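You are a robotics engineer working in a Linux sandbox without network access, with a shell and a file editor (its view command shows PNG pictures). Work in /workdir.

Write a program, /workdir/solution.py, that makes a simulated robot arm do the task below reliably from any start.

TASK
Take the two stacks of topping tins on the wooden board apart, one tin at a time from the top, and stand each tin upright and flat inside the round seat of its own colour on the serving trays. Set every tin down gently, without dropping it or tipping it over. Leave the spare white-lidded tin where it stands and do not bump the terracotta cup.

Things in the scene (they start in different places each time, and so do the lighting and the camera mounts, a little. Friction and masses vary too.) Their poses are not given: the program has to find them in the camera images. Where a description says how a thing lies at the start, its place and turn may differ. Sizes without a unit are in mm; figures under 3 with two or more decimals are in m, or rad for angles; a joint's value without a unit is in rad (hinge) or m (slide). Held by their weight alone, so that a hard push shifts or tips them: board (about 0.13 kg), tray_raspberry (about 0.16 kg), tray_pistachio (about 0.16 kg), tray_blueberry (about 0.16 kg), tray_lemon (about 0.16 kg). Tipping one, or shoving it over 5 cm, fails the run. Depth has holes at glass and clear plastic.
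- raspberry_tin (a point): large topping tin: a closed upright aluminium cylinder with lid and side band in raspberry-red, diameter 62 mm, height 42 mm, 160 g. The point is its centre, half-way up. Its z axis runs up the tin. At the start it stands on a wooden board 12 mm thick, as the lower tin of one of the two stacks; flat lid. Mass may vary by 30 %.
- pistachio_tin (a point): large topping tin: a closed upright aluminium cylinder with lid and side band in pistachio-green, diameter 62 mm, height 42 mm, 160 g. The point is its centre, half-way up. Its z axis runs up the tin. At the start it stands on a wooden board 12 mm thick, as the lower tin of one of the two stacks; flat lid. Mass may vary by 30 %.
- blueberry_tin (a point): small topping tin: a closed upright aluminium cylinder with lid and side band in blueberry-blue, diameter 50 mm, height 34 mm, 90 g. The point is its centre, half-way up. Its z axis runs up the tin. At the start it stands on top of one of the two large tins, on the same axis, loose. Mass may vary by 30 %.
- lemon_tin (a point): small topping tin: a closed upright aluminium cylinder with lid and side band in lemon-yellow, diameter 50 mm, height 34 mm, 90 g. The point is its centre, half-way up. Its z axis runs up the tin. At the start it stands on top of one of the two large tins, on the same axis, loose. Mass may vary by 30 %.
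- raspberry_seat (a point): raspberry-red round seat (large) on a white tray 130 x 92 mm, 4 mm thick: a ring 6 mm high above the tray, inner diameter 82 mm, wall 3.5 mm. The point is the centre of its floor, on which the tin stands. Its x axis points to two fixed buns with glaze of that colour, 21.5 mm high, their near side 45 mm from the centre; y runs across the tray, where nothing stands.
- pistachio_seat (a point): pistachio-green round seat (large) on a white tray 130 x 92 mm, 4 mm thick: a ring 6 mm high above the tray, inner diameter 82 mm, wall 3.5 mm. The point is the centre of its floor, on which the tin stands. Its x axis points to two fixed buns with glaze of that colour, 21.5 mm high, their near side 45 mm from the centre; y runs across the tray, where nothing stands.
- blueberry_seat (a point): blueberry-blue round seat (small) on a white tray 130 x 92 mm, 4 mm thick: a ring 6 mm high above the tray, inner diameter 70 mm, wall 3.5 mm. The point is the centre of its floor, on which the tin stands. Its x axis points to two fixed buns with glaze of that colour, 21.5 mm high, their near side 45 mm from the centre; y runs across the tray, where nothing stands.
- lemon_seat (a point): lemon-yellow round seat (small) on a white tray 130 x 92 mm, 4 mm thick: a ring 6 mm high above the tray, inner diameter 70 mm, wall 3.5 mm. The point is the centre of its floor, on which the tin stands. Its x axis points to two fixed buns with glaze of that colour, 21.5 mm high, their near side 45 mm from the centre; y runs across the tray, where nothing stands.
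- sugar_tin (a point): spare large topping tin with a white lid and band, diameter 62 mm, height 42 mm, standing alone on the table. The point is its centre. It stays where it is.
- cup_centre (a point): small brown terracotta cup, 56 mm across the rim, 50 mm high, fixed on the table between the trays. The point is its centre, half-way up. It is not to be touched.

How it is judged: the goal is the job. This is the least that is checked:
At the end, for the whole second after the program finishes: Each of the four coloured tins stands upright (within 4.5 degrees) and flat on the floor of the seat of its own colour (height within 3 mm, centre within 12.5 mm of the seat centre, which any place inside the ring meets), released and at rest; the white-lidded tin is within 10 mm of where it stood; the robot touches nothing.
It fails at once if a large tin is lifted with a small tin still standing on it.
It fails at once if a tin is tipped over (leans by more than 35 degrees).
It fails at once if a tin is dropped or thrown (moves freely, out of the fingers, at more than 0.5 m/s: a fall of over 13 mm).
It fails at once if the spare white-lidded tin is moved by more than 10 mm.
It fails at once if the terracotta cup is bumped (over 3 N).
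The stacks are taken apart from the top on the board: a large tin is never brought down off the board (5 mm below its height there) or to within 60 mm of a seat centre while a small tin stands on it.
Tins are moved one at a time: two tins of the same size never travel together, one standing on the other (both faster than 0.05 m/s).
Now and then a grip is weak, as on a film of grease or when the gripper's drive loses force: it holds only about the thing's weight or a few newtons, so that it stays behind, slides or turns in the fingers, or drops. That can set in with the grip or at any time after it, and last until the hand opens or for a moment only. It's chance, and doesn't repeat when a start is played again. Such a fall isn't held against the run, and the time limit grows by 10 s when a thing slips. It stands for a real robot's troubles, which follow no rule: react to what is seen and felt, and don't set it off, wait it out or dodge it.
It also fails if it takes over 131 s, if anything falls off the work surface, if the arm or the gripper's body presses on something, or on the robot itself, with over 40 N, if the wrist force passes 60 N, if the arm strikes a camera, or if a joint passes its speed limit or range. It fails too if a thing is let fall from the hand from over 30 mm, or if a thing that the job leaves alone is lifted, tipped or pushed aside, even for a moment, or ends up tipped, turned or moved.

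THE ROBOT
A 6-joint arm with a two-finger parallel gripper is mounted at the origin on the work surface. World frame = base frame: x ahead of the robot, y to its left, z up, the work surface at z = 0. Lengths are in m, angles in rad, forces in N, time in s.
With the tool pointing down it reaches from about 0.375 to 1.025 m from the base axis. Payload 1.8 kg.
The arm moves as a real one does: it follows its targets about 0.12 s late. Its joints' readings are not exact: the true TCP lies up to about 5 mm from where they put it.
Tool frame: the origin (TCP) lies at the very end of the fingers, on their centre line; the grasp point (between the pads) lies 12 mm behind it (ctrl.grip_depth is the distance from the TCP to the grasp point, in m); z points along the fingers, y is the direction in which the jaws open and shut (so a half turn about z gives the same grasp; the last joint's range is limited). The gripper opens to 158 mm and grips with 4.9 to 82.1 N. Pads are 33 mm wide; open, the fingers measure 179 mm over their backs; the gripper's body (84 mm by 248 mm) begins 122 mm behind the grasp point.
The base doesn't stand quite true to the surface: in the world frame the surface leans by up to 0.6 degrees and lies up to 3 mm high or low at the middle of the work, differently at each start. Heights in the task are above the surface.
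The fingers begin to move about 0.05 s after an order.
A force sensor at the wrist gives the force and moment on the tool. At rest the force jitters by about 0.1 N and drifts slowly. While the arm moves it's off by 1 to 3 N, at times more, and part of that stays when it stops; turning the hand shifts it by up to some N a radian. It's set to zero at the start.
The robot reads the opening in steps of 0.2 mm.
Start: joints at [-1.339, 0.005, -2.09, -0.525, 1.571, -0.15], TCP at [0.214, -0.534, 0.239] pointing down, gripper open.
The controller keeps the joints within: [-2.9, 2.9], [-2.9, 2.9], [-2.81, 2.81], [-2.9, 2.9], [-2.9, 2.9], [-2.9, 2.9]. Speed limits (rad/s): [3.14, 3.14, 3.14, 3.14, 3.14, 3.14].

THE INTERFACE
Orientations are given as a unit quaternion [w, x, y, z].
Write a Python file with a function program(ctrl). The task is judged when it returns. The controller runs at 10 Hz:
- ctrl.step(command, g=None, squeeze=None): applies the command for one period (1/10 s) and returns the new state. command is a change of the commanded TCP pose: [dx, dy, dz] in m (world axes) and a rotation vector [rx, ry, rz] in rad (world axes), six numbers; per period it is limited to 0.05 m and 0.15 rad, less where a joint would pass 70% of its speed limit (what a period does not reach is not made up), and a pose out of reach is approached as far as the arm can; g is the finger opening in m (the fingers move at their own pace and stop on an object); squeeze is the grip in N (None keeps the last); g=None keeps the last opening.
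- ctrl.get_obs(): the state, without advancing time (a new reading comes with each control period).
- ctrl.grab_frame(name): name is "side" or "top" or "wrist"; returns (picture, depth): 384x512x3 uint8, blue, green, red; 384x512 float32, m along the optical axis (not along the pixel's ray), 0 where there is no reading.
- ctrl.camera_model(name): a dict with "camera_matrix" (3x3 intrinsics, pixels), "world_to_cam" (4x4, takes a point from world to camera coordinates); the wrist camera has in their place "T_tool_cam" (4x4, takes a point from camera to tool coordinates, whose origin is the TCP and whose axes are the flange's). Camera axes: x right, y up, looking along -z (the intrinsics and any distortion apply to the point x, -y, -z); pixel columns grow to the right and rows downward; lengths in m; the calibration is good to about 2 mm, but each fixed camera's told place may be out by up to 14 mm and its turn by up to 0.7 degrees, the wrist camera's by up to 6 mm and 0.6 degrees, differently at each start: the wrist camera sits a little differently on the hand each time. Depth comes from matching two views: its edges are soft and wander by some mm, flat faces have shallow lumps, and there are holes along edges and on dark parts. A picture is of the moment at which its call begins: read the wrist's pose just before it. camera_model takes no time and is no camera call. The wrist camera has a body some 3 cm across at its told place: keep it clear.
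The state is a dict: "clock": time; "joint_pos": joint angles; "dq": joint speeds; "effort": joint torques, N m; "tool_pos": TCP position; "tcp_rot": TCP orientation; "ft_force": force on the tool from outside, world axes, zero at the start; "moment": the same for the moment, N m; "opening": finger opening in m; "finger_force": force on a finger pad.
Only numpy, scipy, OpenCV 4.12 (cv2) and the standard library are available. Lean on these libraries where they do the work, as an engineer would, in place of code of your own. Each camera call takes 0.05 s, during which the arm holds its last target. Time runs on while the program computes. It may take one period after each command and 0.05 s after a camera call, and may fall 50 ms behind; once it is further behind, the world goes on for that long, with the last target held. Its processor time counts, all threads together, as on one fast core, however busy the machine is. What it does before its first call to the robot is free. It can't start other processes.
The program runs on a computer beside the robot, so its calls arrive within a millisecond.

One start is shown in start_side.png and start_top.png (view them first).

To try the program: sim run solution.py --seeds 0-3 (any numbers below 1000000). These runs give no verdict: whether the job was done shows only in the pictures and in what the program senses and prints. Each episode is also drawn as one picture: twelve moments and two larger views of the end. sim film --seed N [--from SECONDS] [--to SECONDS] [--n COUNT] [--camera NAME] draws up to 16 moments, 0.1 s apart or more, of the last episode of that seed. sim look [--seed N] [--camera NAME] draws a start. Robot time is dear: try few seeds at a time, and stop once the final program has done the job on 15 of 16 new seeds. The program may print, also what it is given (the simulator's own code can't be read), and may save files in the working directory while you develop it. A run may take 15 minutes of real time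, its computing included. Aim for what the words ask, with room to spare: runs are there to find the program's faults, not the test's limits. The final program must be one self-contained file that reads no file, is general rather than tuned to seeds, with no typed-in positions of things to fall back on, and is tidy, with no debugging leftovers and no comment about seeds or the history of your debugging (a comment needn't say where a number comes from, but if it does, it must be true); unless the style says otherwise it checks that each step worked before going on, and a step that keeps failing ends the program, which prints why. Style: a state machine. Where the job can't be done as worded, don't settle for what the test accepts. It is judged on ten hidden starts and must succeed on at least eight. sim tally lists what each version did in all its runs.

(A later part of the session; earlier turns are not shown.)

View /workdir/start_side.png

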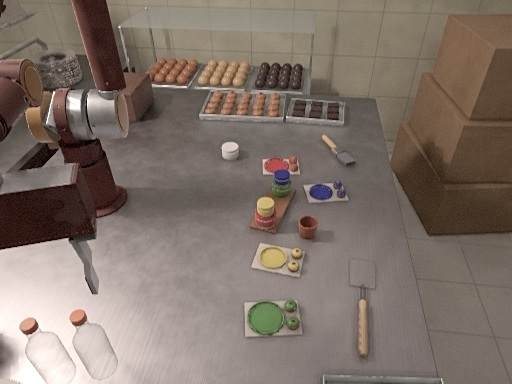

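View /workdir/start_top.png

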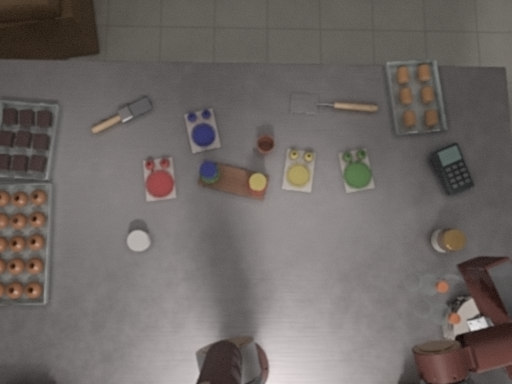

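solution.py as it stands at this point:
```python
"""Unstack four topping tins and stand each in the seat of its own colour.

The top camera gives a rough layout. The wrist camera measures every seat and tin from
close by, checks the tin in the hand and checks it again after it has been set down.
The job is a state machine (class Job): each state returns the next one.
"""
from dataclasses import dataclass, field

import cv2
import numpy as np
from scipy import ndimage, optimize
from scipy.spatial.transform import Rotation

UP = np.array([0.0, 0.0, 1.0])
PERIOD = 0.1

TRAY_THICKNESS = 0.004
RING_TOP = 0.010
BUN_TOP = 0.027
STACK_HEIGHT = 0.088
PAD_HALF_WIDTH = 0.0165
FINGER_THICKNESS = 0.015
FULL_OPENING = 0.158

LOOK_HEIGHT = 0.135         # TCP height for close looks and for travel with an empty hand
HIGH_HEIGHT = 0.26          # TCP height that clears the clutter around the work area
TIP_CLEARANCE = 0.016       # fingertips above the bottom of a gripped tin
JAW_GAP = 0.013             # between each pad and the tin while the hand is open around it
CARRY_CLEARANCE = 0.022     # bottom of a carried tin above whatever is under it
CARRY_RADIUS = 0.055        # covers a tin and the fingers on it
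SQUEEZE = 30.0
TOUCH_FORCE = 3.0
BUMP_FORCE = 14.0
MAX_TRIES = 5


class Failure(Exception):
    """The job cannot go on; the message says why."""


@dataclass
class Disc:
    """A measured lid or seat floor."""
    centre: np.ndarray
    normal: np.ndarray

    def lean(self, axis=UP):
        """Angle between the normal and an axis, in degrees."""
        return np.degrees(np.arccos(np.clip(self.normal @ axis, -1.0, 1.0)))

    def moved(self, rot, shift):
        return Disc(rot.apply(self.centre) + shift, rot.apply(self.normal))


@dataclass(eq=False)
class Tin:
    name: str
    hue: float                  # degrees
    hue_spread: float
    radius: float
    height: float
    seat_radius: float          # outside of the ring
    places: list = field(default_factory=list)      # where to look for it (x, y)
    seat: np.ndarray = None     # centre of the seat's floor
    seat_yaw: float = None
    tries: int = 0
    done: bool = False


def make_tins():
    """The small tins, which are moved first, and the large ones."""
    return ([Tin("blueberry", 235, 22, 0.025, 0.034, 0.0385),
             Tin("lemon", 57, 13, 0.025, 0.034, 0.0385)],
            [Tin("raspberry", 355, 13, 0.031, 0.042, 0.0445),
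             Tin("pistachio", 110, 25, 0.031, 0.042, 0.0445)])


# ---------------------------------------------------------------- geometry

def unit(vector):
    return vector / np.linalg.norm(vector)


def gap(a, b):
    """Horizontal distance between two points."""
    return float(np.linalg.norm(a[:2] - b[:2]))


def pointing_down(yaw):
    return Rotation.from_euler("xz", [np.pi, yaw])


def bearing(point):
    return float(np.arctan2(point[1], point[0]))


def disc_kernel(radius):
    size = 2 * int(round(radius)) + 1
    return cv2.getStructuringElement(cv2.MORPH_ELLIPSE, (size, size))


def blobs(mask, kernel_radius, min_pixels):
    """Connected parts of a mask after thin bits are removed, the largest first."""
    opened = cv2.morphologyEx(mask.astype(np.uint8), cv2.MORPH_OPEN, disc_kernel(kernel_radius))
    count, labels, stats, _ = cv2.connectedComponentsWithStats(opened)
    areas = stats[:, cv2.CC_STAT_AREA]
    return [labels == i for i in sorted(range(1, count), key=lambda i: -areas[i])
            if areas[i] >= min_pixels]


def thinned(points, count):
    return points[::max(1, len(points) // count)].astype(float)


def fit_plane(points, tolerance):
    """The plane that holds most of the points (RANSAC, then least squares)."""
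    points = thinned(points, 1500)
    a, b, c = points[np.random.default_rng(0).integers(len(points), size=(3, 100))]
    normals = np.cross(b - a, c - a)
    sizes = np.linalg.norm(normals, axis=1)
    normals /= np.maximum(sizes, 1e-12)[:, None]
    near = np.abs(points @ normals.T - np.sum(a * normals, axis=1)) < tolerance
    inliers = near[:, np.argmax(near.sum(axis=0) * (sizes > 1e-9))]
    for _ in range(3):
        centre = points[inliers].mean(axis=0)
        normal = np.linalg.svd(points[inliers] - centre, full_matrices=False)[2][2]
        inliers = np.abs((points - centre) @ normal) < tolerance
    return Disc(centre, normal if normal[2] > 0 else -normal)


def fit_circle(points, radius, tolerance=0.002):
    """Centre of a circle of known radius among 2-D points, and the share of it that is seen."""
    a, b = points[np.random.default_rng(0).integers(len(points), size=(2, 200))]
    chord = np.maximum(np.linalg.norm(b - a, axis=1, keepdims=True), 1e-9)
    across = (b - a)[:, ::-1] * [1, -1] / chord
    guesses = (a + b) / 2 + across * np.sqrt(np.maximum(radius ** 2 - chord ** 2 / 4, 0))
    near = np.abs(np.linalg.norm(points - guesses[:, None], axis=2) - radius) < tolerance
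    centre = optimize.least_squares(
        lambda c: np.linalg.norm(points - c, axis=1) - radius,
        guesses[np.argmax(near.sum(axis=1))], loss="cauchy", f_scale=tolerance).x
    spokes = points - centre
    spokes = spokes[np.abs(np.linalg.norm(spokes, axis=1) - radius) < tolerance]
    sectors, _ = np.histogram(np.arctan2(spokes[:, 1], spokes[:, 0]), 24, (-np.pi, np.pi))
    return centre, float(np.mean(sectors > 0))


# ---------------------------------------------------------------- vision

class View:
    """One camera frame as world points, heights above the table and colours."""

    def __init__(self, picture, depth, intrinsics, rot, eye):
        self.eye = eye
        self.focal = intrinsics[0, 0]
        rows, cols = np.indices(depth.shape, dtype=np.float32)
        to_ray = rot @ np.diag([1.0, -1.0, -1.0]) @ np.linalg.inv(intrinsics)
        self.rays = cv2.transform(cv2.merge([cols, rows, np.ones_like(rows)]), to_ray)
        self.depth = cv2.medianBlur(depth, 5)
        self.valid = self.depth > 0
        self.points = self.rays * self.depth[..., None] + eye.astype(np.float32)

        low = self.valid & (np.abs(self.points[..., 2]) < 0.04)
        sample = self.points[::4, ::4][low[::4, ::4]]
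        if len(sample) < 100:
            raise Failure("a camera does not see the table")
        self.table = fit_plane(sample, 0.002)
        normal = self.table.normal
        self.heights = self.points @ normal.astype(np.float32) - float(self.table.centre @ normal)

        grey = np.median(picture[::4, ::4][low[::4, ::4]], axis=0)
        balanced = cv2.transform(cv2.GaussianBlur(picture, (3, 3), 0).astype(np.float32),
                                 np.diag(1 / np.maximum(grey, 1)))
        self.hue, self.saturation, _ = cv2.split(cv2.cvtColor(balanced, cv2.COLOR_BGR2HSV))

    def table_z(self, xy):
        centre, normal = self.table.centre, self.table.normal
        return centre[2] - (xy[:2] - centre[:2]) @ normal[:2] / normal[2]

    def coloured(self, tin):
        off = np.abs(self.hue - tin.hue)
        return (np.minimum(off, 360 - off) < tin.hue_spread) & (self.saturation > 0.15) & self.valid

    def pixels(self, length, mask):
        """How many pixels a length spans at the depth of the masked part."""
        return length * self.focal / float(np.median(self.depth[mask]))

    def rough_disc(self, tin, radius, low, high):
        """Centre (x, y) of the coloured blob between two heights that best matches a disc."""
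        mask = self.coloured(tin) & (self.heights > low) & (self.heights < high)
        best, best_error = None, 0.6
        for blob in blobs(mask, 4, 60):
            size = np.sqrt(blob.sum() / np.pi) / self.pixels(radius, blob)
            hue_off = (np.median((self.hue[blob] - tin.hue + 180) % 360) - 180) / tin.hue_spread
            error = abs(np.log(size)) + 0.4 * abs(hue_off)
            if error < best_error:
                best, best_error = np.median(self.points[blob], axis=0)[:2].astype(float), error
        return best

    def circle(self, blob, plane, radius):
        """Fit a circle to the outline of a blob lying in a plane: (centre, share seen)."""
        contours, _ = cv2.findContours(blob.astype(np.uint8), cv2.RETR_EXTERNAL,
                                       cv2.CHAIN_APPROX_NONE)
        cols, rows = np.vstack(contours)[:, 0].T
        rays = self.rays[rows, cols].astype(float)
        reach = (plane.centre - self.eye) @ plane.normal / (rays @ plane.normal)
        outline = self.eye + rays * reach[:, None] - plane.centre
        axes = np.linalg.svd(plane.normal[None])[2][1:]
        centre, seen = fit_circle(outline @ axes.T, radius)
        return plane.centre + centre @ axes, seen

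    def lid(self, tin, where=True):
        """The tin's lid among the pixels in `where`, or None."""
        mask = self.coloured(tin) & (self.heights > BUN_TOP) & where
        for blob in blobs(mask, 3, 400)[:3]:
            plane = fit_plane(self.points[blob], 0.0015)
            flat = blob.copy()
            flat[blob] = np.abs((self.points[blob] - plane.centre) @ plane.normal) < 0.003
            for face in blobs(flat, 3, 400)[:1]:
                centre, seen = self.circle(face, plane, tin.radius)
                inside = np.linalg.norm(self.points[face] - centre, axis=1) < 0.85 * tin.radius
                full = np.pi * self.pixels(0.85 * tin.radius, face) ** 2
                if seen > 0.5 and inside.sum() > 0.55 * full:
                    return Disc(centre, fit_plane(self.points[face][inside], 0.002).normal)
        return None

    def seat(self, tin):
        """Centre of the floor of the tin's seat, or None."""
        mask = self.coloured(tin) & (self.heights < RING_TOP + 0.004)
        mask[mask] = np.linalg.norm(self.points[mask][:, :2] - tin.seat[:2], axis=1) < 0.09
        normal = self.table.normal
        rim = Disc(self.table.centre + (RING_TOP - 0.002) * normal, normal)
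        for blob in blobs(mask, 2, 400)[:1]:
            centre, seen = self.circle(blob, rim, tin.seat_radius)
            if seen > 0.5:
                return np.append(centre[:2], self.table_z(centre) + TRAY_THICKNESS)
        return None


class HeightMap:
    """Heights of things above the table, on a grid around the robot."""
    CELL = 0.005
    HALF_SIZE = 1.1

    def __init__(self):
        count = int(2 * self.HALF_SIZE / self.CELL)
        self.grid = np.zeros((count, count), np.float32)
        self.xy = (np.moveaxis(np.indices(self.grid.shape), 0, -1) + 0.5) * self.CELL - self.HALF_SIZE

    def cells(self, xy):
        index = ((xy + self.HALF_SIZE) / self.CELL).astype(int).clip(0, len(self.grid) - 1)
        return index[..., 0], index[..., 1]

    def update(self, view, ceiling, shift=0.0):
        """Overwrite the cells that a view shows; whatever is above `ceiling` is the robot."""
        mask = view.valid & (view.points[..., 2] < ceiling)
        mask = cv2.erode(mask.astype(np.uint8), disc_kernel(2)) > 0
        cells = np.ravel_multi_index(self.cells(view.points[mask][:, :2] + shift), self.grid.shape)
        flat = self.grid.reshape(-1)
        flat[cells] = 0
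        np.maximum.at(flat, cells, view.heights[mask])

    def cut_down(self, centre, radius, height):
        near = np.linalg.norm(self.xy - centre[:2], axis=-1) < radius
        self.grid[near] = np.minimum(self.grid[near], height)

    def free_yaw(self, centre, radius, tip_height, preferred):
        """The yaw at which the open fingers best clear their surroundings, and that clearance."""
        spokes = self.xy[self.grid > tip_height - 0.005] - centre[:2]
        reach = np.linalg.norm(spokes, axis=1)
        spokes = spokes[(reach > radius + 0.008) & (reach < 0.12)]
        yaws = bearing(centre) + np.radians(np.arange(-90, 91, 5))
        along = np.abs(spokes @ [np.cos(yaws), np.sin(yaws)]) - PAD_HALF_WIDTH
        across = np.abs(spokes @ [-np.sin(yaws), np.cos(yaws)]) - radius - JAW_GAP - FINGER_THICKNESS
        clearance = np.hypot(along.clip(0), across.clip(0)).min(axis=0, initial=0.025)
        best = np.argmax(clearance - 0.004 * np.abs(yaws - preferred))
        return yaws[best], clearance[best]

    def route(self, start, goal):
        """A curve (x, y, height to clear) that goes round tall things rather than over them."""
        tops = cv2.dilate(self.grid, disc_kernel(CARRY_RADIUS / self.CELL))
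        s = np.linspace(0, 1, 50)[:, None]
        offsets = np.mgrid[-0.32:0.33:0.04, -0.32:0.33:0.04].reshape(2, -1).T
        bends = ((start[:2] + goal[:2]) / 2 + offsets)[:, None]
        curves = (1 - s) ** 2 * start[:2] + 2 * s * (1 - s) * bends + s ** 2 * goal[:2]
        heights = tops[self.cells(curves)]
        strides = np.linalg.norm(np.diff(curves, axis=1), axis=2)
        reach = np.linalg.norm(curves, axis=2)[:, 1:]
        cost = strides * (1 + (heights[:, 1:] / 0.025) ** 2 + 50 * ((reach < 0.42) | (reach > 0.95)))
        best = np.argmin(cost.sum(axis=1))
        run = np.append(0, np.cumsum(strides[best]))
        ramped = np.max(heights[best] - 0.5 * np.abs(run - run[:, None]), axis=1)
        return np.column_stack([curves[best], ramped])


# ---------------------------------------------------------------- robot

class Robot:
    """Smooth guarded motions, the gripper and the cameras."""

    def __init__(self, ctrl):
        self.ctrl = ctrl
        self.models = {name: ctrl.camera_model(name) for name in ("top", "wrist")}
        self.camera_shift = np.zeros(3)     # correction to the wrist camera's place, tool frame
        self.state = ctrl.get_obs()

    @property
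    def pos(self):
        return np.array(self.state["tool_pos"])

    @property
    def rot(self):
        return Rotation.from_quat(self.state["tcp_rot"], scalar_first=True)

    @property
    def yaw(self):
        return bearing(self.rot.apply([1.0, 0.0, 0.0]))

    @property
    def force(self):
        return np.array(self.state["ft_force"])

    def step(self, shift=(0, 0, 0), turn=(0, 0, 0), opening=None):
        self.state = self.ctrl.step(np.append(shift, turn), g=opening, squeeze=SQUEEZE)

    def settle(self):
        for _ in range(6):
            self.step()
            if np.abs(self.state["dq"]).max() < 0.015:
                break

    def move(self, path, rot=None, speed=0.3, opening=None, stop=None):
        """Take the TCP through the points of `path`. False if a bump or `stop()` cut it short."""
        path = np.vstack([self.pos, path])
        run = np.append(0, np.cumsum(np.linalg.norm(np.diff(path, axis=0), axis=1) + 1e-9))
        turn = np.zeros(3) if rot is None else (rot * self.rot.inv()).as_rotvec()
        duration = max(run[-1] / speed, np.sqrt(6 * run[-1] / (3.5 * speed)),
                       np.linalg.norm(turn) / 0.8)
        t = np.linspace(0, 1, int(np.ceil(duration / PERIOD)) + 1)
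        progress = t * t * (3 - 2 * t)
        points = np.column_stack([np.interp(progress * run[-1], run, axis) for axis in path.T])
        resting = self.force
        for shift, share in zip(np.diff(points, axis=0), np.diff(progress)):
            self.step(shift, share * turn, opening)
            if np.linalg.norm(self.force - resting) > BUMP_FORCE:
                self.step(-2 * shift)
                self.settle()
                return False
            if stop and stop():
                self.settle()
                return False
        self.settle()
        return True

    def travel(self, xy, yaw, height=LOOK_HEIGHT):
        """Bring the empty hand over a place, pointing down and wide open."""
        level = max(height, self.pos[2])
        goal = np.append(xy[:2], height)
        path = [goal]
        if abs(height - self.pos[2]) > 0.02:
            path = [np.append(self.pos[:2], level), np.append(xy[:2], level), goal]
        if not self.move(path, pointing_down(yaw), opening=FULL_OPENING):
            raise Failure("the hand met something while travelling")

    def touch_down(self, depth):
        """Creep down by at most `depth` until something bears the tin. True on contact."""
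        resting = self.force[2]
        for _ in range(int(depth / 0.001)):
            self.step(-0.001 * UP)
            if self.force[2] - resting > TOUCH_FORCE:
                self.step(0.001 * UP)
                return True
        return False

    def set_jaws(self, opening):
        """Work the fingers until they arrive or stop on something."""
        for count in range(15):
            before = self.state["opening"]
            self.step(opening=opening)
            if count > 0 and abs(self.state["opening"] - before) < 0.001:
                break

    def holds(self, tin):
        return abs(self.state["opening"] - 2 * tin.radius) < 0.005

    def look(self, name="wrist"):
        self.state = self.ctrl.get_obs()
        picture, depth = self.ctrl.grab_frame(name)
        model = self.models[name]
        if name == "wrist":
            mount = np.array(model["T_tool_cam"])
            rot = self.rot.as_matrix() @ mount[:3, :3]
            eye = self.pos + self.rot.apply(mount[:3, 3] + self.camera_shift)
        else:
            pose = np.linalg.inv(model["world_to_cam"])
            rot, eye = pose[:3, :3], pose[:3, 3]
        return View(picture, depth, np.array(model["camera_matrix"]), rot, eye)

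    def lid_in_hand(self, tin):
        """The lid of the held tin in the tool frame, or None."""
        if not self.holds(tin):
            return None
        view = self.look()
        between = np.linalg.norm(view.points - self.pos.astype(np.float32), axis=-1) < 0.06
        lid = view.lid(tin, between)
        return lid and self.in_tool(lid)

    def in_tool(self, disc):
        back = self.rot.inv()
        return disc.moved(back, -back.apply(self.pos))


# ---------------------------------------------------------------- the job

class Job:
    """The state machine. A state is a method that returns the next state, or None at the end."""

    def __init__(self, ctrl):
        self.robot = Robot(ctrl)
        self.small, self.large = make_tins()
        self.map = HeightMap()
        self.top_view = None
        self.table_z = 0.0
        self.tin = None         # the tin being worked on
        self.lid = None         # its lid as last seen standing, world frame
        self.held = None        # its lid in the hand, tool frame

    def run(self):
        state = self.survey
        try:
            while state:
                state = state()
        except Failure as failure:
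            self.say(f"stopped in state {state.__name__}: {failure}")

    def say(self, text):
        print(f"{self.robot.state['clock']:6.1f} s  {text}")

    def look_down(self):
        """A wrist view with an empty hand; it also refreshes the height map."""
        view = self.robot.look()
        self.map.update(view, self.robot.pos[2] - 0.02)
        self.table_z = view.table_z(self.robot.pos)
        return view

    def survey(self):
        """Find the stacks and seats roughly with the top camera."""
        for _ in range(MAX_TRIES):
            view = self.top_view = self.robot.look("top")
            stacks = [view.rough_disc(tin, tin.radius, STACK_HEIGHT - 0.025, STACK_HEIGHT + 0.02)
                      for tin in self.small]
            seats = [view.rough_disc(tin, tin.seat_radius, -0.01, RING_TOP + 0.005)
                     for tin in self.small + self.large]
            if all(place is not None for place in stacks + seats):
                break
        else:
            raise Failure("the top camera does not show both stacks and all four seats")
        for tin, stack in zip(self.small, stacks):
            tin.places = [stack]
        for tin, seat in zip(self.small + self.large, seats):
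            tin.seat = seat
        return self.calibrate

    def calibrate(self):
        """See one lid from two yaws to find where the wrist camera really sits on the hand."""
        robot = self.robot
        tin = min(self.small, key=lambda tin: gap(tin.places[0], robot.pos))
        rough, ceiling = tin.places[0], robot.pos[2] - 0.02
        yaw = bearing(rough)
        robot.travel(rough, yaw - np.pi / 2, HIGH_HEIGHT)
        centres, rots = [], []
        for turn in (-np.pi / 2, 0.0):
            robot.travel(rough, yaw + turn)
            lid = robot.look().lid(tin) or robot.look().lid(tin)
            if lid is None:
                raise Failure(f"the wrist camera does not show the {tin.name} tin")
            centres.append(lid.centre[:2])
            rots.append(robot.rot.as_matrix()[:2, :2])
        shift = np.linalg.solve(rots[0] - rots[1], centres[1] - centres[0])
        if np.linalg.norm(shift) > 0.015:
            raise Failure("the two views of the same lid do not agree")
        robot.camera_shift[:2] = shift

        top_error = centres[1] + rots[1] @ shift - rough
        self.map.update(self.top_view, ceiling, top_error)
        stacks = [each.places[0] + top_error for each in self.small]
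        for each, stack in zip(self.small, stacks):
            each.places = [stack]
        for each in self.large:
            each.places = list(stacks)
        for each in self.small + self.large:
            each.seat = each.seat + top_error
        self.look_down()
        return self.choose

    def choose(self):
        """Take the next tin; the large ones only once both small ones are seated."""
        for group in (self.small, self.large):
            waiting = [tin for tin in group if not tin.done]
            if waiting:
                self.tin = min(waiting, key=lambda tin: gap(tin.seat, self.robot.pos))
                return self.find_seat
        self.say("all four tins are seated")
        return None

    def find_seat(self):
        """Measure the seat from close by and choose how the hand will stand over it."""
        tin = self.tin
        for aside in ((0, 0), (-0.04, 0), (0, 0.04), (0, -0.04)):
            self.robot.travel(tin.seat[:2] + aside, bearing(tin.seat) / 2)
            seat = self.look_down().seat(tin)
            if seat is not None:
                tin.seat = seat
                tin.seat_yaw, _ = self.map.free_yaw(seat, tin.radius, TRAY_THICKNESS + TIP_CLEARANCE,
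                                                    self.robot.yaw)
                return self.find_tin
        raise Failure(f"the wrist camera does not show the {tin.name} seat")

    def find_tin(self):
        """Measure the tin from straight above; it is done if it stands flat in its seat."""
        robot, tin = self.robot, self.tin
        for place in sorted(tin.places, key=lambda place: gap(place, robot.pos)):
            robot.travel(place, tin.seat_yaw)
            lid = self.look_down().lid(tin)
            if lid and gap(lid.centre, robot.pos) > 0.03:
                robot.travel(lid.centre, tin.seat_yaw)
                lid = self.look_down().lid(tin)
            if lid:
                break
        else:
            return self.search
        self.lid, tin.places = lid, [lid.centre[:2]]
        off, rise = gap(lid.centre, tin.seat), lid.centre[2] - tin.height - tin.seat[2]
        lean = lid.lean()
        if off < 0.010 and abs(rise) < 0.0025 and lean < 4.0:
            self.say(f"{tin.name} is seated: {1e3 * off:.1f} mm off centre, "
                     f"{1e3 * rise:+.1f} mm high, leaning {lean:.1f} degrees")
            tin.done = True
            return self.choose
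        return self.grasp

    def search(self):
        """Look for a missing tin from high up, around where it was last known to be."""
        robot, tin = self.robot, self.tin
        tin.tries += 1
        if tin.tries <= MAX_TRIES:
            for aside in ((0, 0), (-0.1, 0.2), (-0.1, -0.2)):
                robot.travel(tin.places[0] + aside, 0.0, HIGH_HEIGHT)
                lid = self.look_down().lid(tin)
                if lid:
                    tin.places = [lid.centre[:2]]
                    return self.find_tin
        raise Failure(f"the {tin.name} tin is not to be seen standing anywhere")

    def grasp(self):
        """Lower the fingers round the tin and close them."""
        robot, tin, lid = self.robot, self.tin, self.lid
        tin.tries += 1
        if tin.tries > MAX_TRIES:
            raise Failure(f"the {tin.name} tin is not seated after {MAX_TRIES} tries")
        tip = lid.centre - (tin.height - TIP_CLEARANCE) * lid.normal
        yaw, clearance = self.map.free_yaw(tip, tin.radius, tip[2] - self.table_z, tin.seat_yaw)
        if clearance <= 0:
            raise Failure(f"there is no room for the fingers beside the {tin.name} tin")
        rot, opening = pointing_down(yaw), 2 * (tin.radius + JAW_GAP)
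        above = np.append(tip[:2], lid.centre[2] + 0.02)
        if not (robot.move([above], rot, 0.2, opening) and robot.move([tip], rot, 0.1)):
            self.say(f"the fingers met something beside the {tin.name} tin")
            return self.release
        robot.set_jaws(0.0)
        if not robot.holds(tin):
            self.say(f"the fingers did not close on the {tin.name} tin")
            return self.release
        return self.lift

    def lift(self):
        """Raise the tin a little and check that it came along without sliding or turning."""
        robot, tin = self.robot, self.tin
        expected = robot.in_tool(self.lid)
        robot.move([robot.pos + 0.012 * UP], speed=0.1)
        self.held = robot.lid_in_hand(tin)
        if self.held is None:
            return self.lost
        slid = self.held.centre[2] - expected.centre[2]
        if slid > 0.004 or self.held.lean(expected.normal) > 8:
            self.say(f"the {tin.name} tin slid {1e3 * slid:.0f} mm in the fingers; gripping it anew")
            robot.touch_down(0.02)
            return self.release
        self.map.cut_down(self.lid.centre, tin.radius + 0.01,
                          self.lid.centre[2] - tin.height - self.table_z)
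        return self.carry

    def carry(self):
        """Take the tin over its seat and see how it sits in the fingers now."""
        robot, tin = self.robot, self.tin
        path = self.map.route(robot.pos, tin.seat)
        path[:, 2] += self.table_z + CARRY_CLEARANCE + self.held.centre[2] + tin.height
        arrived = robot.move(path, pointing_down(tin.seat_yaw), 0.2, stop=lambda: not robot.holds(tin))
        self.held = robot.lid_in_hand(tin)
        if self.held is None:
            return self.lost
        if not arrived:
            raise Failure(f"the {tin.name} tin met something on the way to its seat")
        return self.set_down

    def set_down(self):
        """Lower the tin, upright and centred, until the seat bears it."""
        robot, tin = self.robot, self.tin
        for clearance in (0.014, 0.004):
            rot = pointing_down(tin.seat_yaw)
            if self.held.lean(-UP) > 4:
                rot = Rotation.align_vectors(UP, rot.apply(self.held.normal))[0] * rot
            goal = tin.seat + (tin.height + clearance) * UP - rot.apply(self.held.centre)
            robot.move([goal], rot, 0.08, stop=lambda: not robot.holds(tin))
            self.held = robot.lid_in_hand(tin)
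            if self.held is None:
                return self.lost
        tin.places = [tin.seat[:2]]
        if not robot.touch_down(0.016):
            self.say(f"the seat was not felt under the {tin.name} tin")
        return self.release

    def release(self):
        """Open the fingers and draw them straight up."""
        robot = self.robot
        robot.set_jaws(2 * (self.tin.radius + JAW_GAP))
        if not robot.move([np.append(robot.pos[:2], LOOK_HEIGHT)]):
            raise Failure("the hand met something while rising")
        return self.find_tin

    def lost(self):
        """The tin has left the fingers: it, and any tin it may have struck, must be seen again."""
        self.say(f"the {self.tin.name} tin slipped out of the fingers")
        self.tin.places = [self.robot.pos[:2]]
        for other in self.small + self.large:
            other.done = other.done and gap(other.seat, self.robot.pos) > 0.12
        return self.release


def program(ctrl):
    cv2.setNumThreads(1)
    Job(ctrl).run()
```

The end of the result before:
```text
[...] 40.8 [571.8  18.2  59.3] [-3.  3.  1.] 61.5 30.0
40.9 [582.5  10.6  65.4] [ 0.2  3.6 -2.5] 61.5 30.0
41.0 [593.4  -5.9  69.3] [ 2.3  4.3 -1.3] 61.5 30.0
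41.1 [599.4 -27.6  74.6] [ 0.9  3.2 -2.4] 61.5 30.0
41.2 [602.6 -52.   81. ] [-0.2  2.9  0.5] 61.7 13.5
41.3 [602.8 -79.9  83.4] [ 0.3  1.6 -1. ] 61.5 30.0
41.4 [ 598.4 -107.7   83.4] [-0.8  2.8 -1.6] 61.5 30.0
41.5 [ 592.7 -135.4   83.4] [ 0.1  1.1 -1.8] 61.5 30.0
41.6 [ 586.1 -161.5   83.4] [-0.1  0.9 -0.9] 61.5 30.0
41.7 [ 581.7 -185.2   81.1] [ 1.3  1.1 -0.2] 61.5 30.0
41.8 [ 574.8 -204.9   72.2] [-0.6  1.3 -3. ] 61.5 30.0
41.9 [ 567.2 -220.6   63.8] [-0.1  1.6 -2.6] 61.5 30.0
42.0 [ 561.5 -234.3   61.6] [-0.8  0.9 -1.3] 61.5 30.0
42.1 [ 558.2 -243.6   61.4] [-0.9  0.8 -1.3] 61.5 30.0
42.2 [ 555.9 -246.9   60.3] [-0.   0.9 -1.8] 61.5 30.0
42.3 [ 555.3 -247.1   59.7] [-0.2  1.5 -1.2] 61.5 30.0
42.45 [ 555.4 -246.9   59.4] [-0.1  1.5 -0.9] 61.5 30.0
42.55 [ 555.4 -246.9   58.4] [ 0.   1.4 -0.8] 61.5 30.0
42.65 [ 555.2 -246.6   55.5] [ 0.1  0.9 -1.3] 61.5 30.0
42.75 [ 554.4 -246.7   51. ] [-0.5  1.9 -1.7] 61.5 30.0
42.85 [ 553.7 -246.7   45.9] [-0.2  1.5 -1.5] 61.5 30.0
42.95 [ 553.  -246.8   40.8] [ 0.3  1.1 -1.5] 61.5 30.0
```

```bash
cd /workdir; python3 - <<'E'
s=open('solution.py').read()
def rep(a,b):
    global s
    assert s.count(a)==1,a
    s=s.replace(a,b)
rep("SQUEEZE = 30.0","SQUEEZE = 20.0")
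rep("""            if stop and stop():""","""            resting += 0.2 * (self.force - resting)     # the sensor's zero wanders as the arm moves
            if stop and stop():""")
rep("""        resting = self.force[2]
        for _ in range(int(depth / 0.001)):
            self.step(-0.001 * UP)
            if self.force[2] - resting > TOUCH_FORCE:
                self.step(0.001 * UP)
                return True
        return False
""","""        resting, lowest = self.force[2], self.pos[2] - depth
        for _ in range(int(depth / CREEP) + 6):
            self.step(-CREEP * UP)
            if self.force[2] - resting > TOUCH_FORCE:
                self.step(CREEP * UP)
                return True
            if self.pos[2] < lowest:
                break
        return False
""")
rep("TOUCH_FORCE = 3.0","CREEP = 0.001               # descent per period while feeling for contact\nTOUCH_FORCE = 2.5")
rep("""        if not self.holds(tin):
            return None
        view = self.look()
        between = np.linalg.norm(view.points - self.pos.astype(np.float32), axis=-1) < 0.06
        lid = view.lid(tin, between)
        return lid and self.in_tool(lid)
""","""        for _ in range(3):
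            if self.holds(tin):
                view = self.look()
                offsets = view.points - self.pos.astype(np.float32)
                lid = view.lid(tin, np.linalg.norm(offsets, axis=-1) < 0.06)
                if lid:
                    return self.in_tool(lid)
        return None
""")
rep("""            robot.travel(place, tin.seat_yaw)
            lid = self.look_down().lid(tin)
            if lid and gap(lid.centre, robot.pos) > 0.03:
                robot.travel(lid.centre, tin.seat_yaw)
                lid = self.look_down().lid(tin)
            if lid:
                break
        else:
            return self.search
        self.lid, tin.places = lid, [lid.centre[:2]]
        off, rise = gap(lid.centre, tin.seat), lid.centre[2] - tin.height - tin.seat[2]
        lean = lid.lean()
""","""            robot.travel(place, tin.seat_yaw)
            view = self.look_down()
            lid = view.lid(tin)
            if lid and gap(lid.centre, robot.pos) > 0.03:
                robot.travel(lid.centre, tin.seat_yaw)
                view = self.look_down()
                lid = view.lid(tin)
            if lid:
                break
        else:
            return self.search
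        self.lid, tin.places = lid, [lid.centre[:2]]
        seat = view.seat(tin) if gap(lid.centre, tin.seat) < 0.12 else None
        if seat is not None:
            tin.seat = seat
        off, rise = gap(lid.centre, tin.seat), lid.centre[2] - tin.height - tin.seat[2]
        lean = lid.lean(view.table.normal)
""")
rep("""        tip = lid.centre - (tin.height - TIP_CLEARANCE) * lid.normal
        yaw, clearance = self.map.free_yaw(tip, tin.radius, tip[2] - self.table_z, tin.seat_yaw)
""","""        leaning = lid.lean() > LEANING
        axis = lid.normal if leaning else UP
        tip = lid.centre - (tin.height - TIP_CLEARANCE) * axis
        yaw, clearance = self.map.free_yaw(tip, tin.radius, tip[2] - self.table_z,
                                           bearing(axis) if leaning else tin.seat_yaw)
""")
rep("""        rot, opening = pointing_down(yaw), 2 * (tin.radius + JAW_GAP)
        above = np.append(tip[:2], lid.centre[2] + 0.02)
        if not (robot.move([above], rot, 0.2, opening) and robot.move([tip], rot, 0.1)):
""","""        rot, opening = turning(UP, axis) * pointing_down(yaw), 2 * (tin.radius + JAW_GAP)
        above = lid.centre + 0.02 * axis
        if not (robot.move([above], rot, 0.2, opening) and robot.move([tip], rot, 0.06)):
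""")
rep("MAX_TRIES = 5","LEANING = 4.0               # degrees from which a tin no longer counts as upright\nMAX_TRIES = 5")
rep("lean < 4.0:","lean < LEANING:")
rep("""def bearing(point):""","""def turning(start, end):
    \"\"\"The least rotation that takes one direction to another.\"\"\"
    return Rotation.align_vectors(end, start)[0]


def bearing(point):""")
rep("""def unit(vector):
    return vector / np.linalg.norm(vector)


""","")
rep("0.004 * np.abs(yaws - preferred))","0.005 * np.abs(np.sin(yaws - preferred)))")
rep("""        robot.move([robot.pos + 0.012 * UP], speed=0.1)
""","""        rise = 0.012
        robot.move([robot.pos + rise * UP], speed=0.1)
""")
rep("robot.touch_down(0.02)","robot.touch_down(rise - slid + 0.003)")
rep("pointing_down(tin.seat_yaw), 0.2, stop","pointing_down(tin.seat_yaw), 0.15, stop")
rep("""            if self.held.lean(-UP) > 4:
                rot = Rotation.align_vectors(UP, rot.apply(self.held.normal))[0] * rot
""","""            if self.held.lean(-UP) > LEANING:
                rot = turning(rot.apply(self.held.normal), UP) * rot
""")
rep("rot, 0.08, stop","rot, 0.05, stop")
rep("""        if not robot.touch_down(0.016):
""","""        bottom = robot.pos[2] + robot.rot.apply(self.held.centre)[2] - tin.height
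        if not robot.touch_down(bottom - tin.seat[2] + 0.003):
""")
rep("""        robot = self.robot
        robot.set_jaws(2 * (self.tin.radius + JAW_GAP))
        if not""","""        self.robot.set_jaws(2 * (self.tin.radius + JAW_GAP))
        return self.withdraw

    def withdraw(self):
        \"\"\"Draw the empty fingers straight up.\"\"\"
        robot = self.robot
        if not""")
rep("Open the fingers and draw them straight up.","Open the fingers just clear of the tin.")
a=s.index("    def lost(self):");b=s.index("def program")
s=s[:a]+'''    def lost(self):
        """The tin is not held as it should be. It, and any tin it may strike, must be seen again."""
        robot, tin = self.robot, self.tin
        tin.places = [robot.pos[:2]]
        for other in self.small + self.large:
            other.done = other.done and gap(other.seat, robot.pos) > 0.15
        robot.set_jaws(0.0)
        if robot.state["opening"] < 0.01:
            self.say(f"the {tin.name} tin slipped out of the fingers")
            return self.withdraw
        self.say(f"the {tin.name} tin is askew in the fingers; putting it down")
        robot.touch_down(robot.pos[2] - self.table_z - RING_TOP)
        return self.release


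'''+s[b:]
open('solution.py','w').write(s)
E
cat > inj.py <<'E'

_rng = np.random.default_rng(int(time.time()*1e6) % 2**32); _J = {}
def INJECT(L, c, g, sq):
    st, name, t0 = L['states'][-1]; job = L['job']
    if st == 'carry':
        if name not in _J and len(_J) < 3:
            d = gap(job.robot.pos, job.tin.seat)
            _J[name] = [d * _rng.uniform(0.05, 1.0), 0]
        j = _J.get(name)
        if j and j[1] < 3 and (j[1] or gap(job.robot.pos, job.tin.seat) < j[0]):
            j[1] += 1
            if j[1] == 1: print('    INJECT', name, round(job.robot.state['clock'], 1), job.robot.pos.round(3))
            g = 2 * job.tin.radius + 0.003 if j[1] < 3 else 0.0
    elif name in _J and 0 < _J[name][1] < 3: _J[name][1] = 3; g = 0.0
    return c, g, sq
E
sed -i 's/np.linalg.norm(o\[.ft_force.\])>7 or 0<o\[.finger_force.\]<25/0<o["finger_force"]<17/' tr.py
cat solution.py shim.py inj.py > dev.py; sim run dev.py --seeds 4-7
```

```text
seed 4: ran (85.6 s, 0.05 s of it while the program computed)
  peaks (forces smoothed over 0.04 s; joint_speed as a share of its limit): {'wrist_N': 12.06, 'joint_speed': 0.39}
  printed:
        survey@0.0 calibrate@0.0 choose@6.3
        INJECT lemon 14.6 [0.531 0.135 0.068]
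      15.4 s  the lemon tin slipped out of the fingers
      28.1 s  lemon is seated: 3.0 mm off centre, -0.1 mm high, leaning 0.5 degrees
        find_seat@6.3 find_tin@8.2 grasp@9.9 lift@12.5 carry@13.3 [0.2, 0.9, -19.3]/0.6 lost@15.2 withdraw@15.4 find_tin@16.6 grasp@18.0 lift@20.9 carry@21.6 [0.1, 0.8, -18.8]/0.7 set_down@23.3 [-0.1, 0.8, -18.7]/0.7 release@26.1 [0.2, 1.0, -18.8]/0.8 withdraw@26.6 find_tin@27.8 choose@28.1
        INJECT blueberry 39.8 [ 0.608 -0.232  0.043]
      40.9 s  the blueberry tin slipped out of the fingers
      46.4 s  the blueberry tin slid 11 mm in the fingers; gripping it anew
      59.1 s  blueberry is seated: 1.1 mm off centre, +0.0 mm high, leaning 0.4 degrees
        find_seat@28.1 find_tin@30.7 grasp@33.1 lift@35.7 carry@36.5 [0.3, 0.8, -18.2]/1.0 lost@40.6 withdraw@40.9 find_tin@41.9 grasp@43.0 lift@45.6 release@47.1 [0.5, 1.1, -7.3]/0.6 withdraw@47.5 find_tin@48.6 grasp@49.1 lift@51.9 carry@52.5 [0.2, 1.3, -18.3]/0.8 set_down@54.5 [0.3, 0.9, -18.4]/0.8 release@57.1 [0.4, 0.8, -18.4]/0.7 withdraw@57.5 find_tin@58.8 choose@59.1
        INJECT raspberry 67.2 [ 0.495 -0.035  0.047]
      68.0 s  the raspberry tin is askew in the fingers; putting it down
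      80.5 s  raspberry is seated: 2.5 mm off centre, +0.0 mm high, leaning 0.1 degrees
        find_seat@59.1 find_tin@60.6 grasp@62.4 lift@65.2 carry@66.0 [0.7, 0.9, -26.9]/0.7 lost@67.8 release@68.3 withdraw@68.8 find_tin@69.8 grasp@70.3 lift@73.3 carry@74.0 [0.7, 0.6, -27.1]/0.6 set_down@75.8 [0.5, 0.7, -27.1]/0.6 release@78.5 [0.4, 0.8, -27.1]/0.6 withdraw@78.9 find_tin@80.1 choose@80.5
        find_seat@80.5 find_tin@83.0 grasp@84.2
    Traceback (most recent call last):
      File "/workdir/dev.py", line 696, in program
        st = st()
      File "/workdir/dev.py", line 579, in grasp
        raise Failure(f"there is no room for the fingers beside the {tin.name} tin")
    program.Failure: there is no room for the fingers beside the pistachio tin
    
    shift [-0.0024  0.      0.    ]
    data/run_1799215093185.pkl
seed 5: ran (96.1 s, 0.05 s of it while the program computed)
  peaks (forces smoothed over 0.04 s; joint_speed as a share of its limit): {'wrist_N': 6.96, 'joint_speed': 0.4}
  printed:
        survey@0.0 calibrate@0.0 choose@6.3
        INJECT lemon 14.8 [0.651 0.122 0.043]
      15.8 s  the lemon tin slipped out of the fingers
      29.0 s  lemon is seated: 0.6 mm off centre, -0.2 mm high, leaning 0.2 degrees
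        find_seat@6.3 find_tin@8.1 grasp@9.8 lift@12.3 carry@13.0 [0.3, 0.2, -18.1]/0.6 lost@15.6 withdraw@15.8 find_tin@16.8 search@16.9 find_tin@18.2 grasp@19.6 lift@22.3 carry@23.0 [0.4, -0.1, -18.6]/0.7 set_down@24.4 [-0.0, -0.1, -18.6]/0.6 release@27.0 [0.4, -0.1, -18.6]/0.7 withdraw@27.4 find_tin@28.6 choose@29.0
        INJECT blueberry 37.3 [ 0.527 -0.136  0.035]
      38.3 s  the blueberry tin slipped out of the fingers
      50.6 s  blueberry is seated: 1.4 mm off centre, -0.1 mm high, leaning 0.2 degrees
        find_seat@29.0 find_tin@30.8 grasp@32.4 lift@35.0 carry@35.6 [0.0, -0.1, -18.8]/0.6 lost@38.1 withdraw@38.3 find_tin@39.4 grasp@40.6 lift@43.5 carry@44.2 [1.6, 0.0, -19.2]/0.6 set_down@45.8 [1.3, -0.0, -19.2]/0.8 release@48.5 [1.7, -0.1, -19.2]/0.6 withdraw@48.9 find_tin@50.1 choose@50.6
        INJECT raspberry 61.1 [0.536 0.007 0.044]
      62.6 s  the raspberry tin slipped out of the fingers
      74.6 s  raspberry is seated: 3.0 mm off centre, -0.0 mm high, leaning 0.1 degrees
        find_seat@50.6 find_tin@52.0 grasp@55.4 lift@58.3 carry@59.1 [0.6, 0.4, -26.4]/0.8 lost@62.5 withdraw@62.6 find_tin@63.6 grasp@64.3 lift@67.3 carry@68.0 [-0.8, 0.3, -26.6]/0.8 set_down@70.0 [-0.8, 0.4, -26.6]/0.8 release@72.7 [-0.7, 0.2, -26.6]/0.7 withdraw@73.1 find_tin@74.3 choose@74.6
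      76.6 s  blueberry is seated: 1.2 mm off centre, -0.1 mm high, leaning 0.4 degrees
        find_seat@74.6 find_tin@76.0 choose@76.6
      94.7 s  pistachio is seated: 2.1 mm off centre, -0.9 mm high, leaning 0.3 degrees
        find_seat@76.6 find_tin@79.5 grasp@82.5 lift@85.5 carry@86.3 [-0.8, 0.2, -26.0]/0.7 set_down@90.0 [-0.8, 0.1, -25.9]/0.8 release@92.9 [-0.8, 0.1, -25.9]/0.8 withdraw@93.3 find_tin@94.5 choose@94.7
      94.7 s  all four tins are seated
    shift [-0.0053 -0.0019  0.    ]
    data/run_1799215097414.pkl
seed 6: ran (85.95 s)
  peaks (forces smoothed over 0.04 s; joint_speed as a share of its limit): {'wrist_N': 10.53, 'joint_speed': 0.42}
  printed:
        survey@0.0 calibrate@0.0 choose@6.0
        INJECT blueberry 14.1 [0.592 0.142 0.053]
      14.9 s  the blueberry tin slipped out of the fingers
      26.6 s  blueberry is seated: 1.6 mm off centre, -0.0 mm high, leaning 0.2 degrees
        find_seat@6.0 find_tin@7.8 grasp@9.4 lift@11.9 carry@12.6 [0.3, 0.5, -19.0]/0.9 lost@14.8 withdraw@14.9 find_tin@15.9 grasp@17.2 lift@20.1 carry@20.8 [1.8, 0.5, -19.7]/0.4 set_down@22.1 [1.9, 0.4, -19.7]/0.4 release@24.6 [1.7, 0.4, -19.7]/0.3 withdraw@25.1 find_tin@26.2 choose@26.6
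        INJECT lemon 35.6 [0.503 0.238 0.066]
      36.5 s  the lemon tin slipped out of the fingers
      47.0 s  lemon is seated: 2.3 mm off centre, -0.1 mm high, leaning 0.1 degrees
        find_seat@26.6 find_tin@28.1 grasp@29.9 lift@32.4 carry@33.1 [0.7, 0.4, -18.1]/1.0 lost@36.2 withdraw@36.5 find_tin@37.5 grasp@37.8 lift@40.5 carry@41.2 [0.8, 0.1, -18.8]/0.3 set_down@42.4 [0.7, 0.3, -18.8]/0.2 release@45.1 [0.9, 0.3, -18.8]/0.4 withdraw@45.5 find_tin@46.7 choose@47.0
        INJECT pistachio 55.3 [ 0.638 -0.076  0.053]
      56.2 s  the pistachio tin slipped out of the fingers
      67.8 s  pistachio is seated: 1.1 mm off centre, -0.1 mm high, leaning 0.1 degrees
        find_seat@47.0 find_tin@48.9 grasp@50.3 lift@53.1 carry@54.0 [-0.2, 0.4, -26.8]/0.8 lost@56.0 withdraw@56.2 find_tin@57.2 grasp@58.4 lift@61.1 carry@61.8 [-1.0, 0.2, -26.6]/0.4 set_down@63.2 [-0.9, 0.2, -26.6]/0.5 release@66.0 [-1.0, 0.3, -26.6]/0.5 withdraw@66.4 find_tin@67.6 choose@67.8
      84.6 s  raspberry is seated: 2.4 mm off centre, -0.0 mm high, leaning 0.3 degrees
        find_seat@67.8 find_tin@69.7 grasp@72.7 lift@75.4 carry@76.1 [0.2, 0.6, -26.7]/1.0 set_down@79.7 [0.1, 0.5, -26.6]/1.0 release@82.6 [0.2, 0.5, -26.6]/0.9 withdraw@83.0 find_tin@84.2 choose@84.6
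      84.6 s  all four tins are seated
    shift [-0.0009 -0.0018  0.    ]
    data/run_1799215093440.pkl
seed 7: ran (80.23 s, 0.17 s of it while the program computed)
  peaks (forces smoothed over 0.04 s; joint_speed as a share of its limit): {'wrist_N': 9.95, 'joint_speed': 0.39}
  printed:
        survey@0.0 calibrate@0.0 choose@6.2
        INJECT blueberry 13.3 [0.652 0.093 0.055]
      14.2 s  the blueberry tin slipped out of the fingers
      25.6 s  blueberry is seated: 0.4 mm off centre, -0.0 mm high, leaning 0.3 degrees
        find_seat@6.2 find_tin@7.5 grasp@8.8 lift@11.2 carry@12.0 [0.7, -0.1, -19.0]/0.3 lost@13.9 withdraw@14.2 find_tin@15.2 grasp@16.3 lift@18.9 carry@19.6 [0.6, 0.1, -15.4]/0.7 set_down@21.0 [0.5, 0.1, -15.4]/0.8 release@23.6 [0.5, -0.0, -15.4]/0.7 withdraw@24.1 find_tin@25.2 choose@25.6
        INJECT lemon 35.5 [ 0.405 -0.248  0.054]
      36.5 s  the lemon tin slipped out of the fingers
      48.5 s  lemon is seated: 1.8 mm off centre, -0.2 mm high, leaning 0.3 degrees
        find_seat@25.6 find_tin@27.7 grasp@29.6 lift@32.2 carry@32.9 [1.3, 0.1, -16.3]/0.6 lost@36.2 withdraw@36.5 find_tin@37.5 grasp@38.7 lift@41.5 carry@42.2 [1.4, -0.0, -18.9]/0.7 set_down@43.7 [1.3, -0.2, -18.9]/0.6 release@46.5 [1.4, -0.2, -18.9]/0.7 withdraw@47.0 find_tin@48.2 choose@48.5
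        INJECT pistachio 59.4 [ 0.657 -0.188  0.057]
      60.1 s  the pistachio tin slipped out of the fingers
      61.4 s  pistachio is seated: 9.7 mm off centre, -0.2 mm high, leaning 0.2 degrees
        find_seat@48.5 find_tin@50.2 grasp@52.7 lift@55.5 carry@56.2 [1.0, 0.1, -27.8]/0.4 lost@59.8 withdraw@60.1 find_tin@61.1 choose@61.4
      78.7 s  raspberry is seated: 2.2 mm off centre, +0.0 mm high, leaning 0.3 degrees
        find_seat@61.4 find_tin@63.9 grasp@66.8 lift@69.6 carry@70.3 [0.9, 0.6, -26.3]/0.7 set_down@74.0 [0.7, 0.4, -26.3]/0.7 release@76.8 [0.9, 0.5, -26.2]/0.7 withdraw@77.2 find_tin@78.4 choose@78.7
      78.7 s  all four tins are seated
    shift [-0.0001  0.001   0.    ]
    data/run_1799215092606.pkl
seed 4 drawn, picture: /workdir/pics/film_16_4.png
seed 5 drawn, picture: /workdir/pics/film_16_5.png
seed 6 drawn, picture: /workdir/pics/film_16_6.png
seed 7 drawn, picture: /workdir/pics/film_16_7.png
4 run
```

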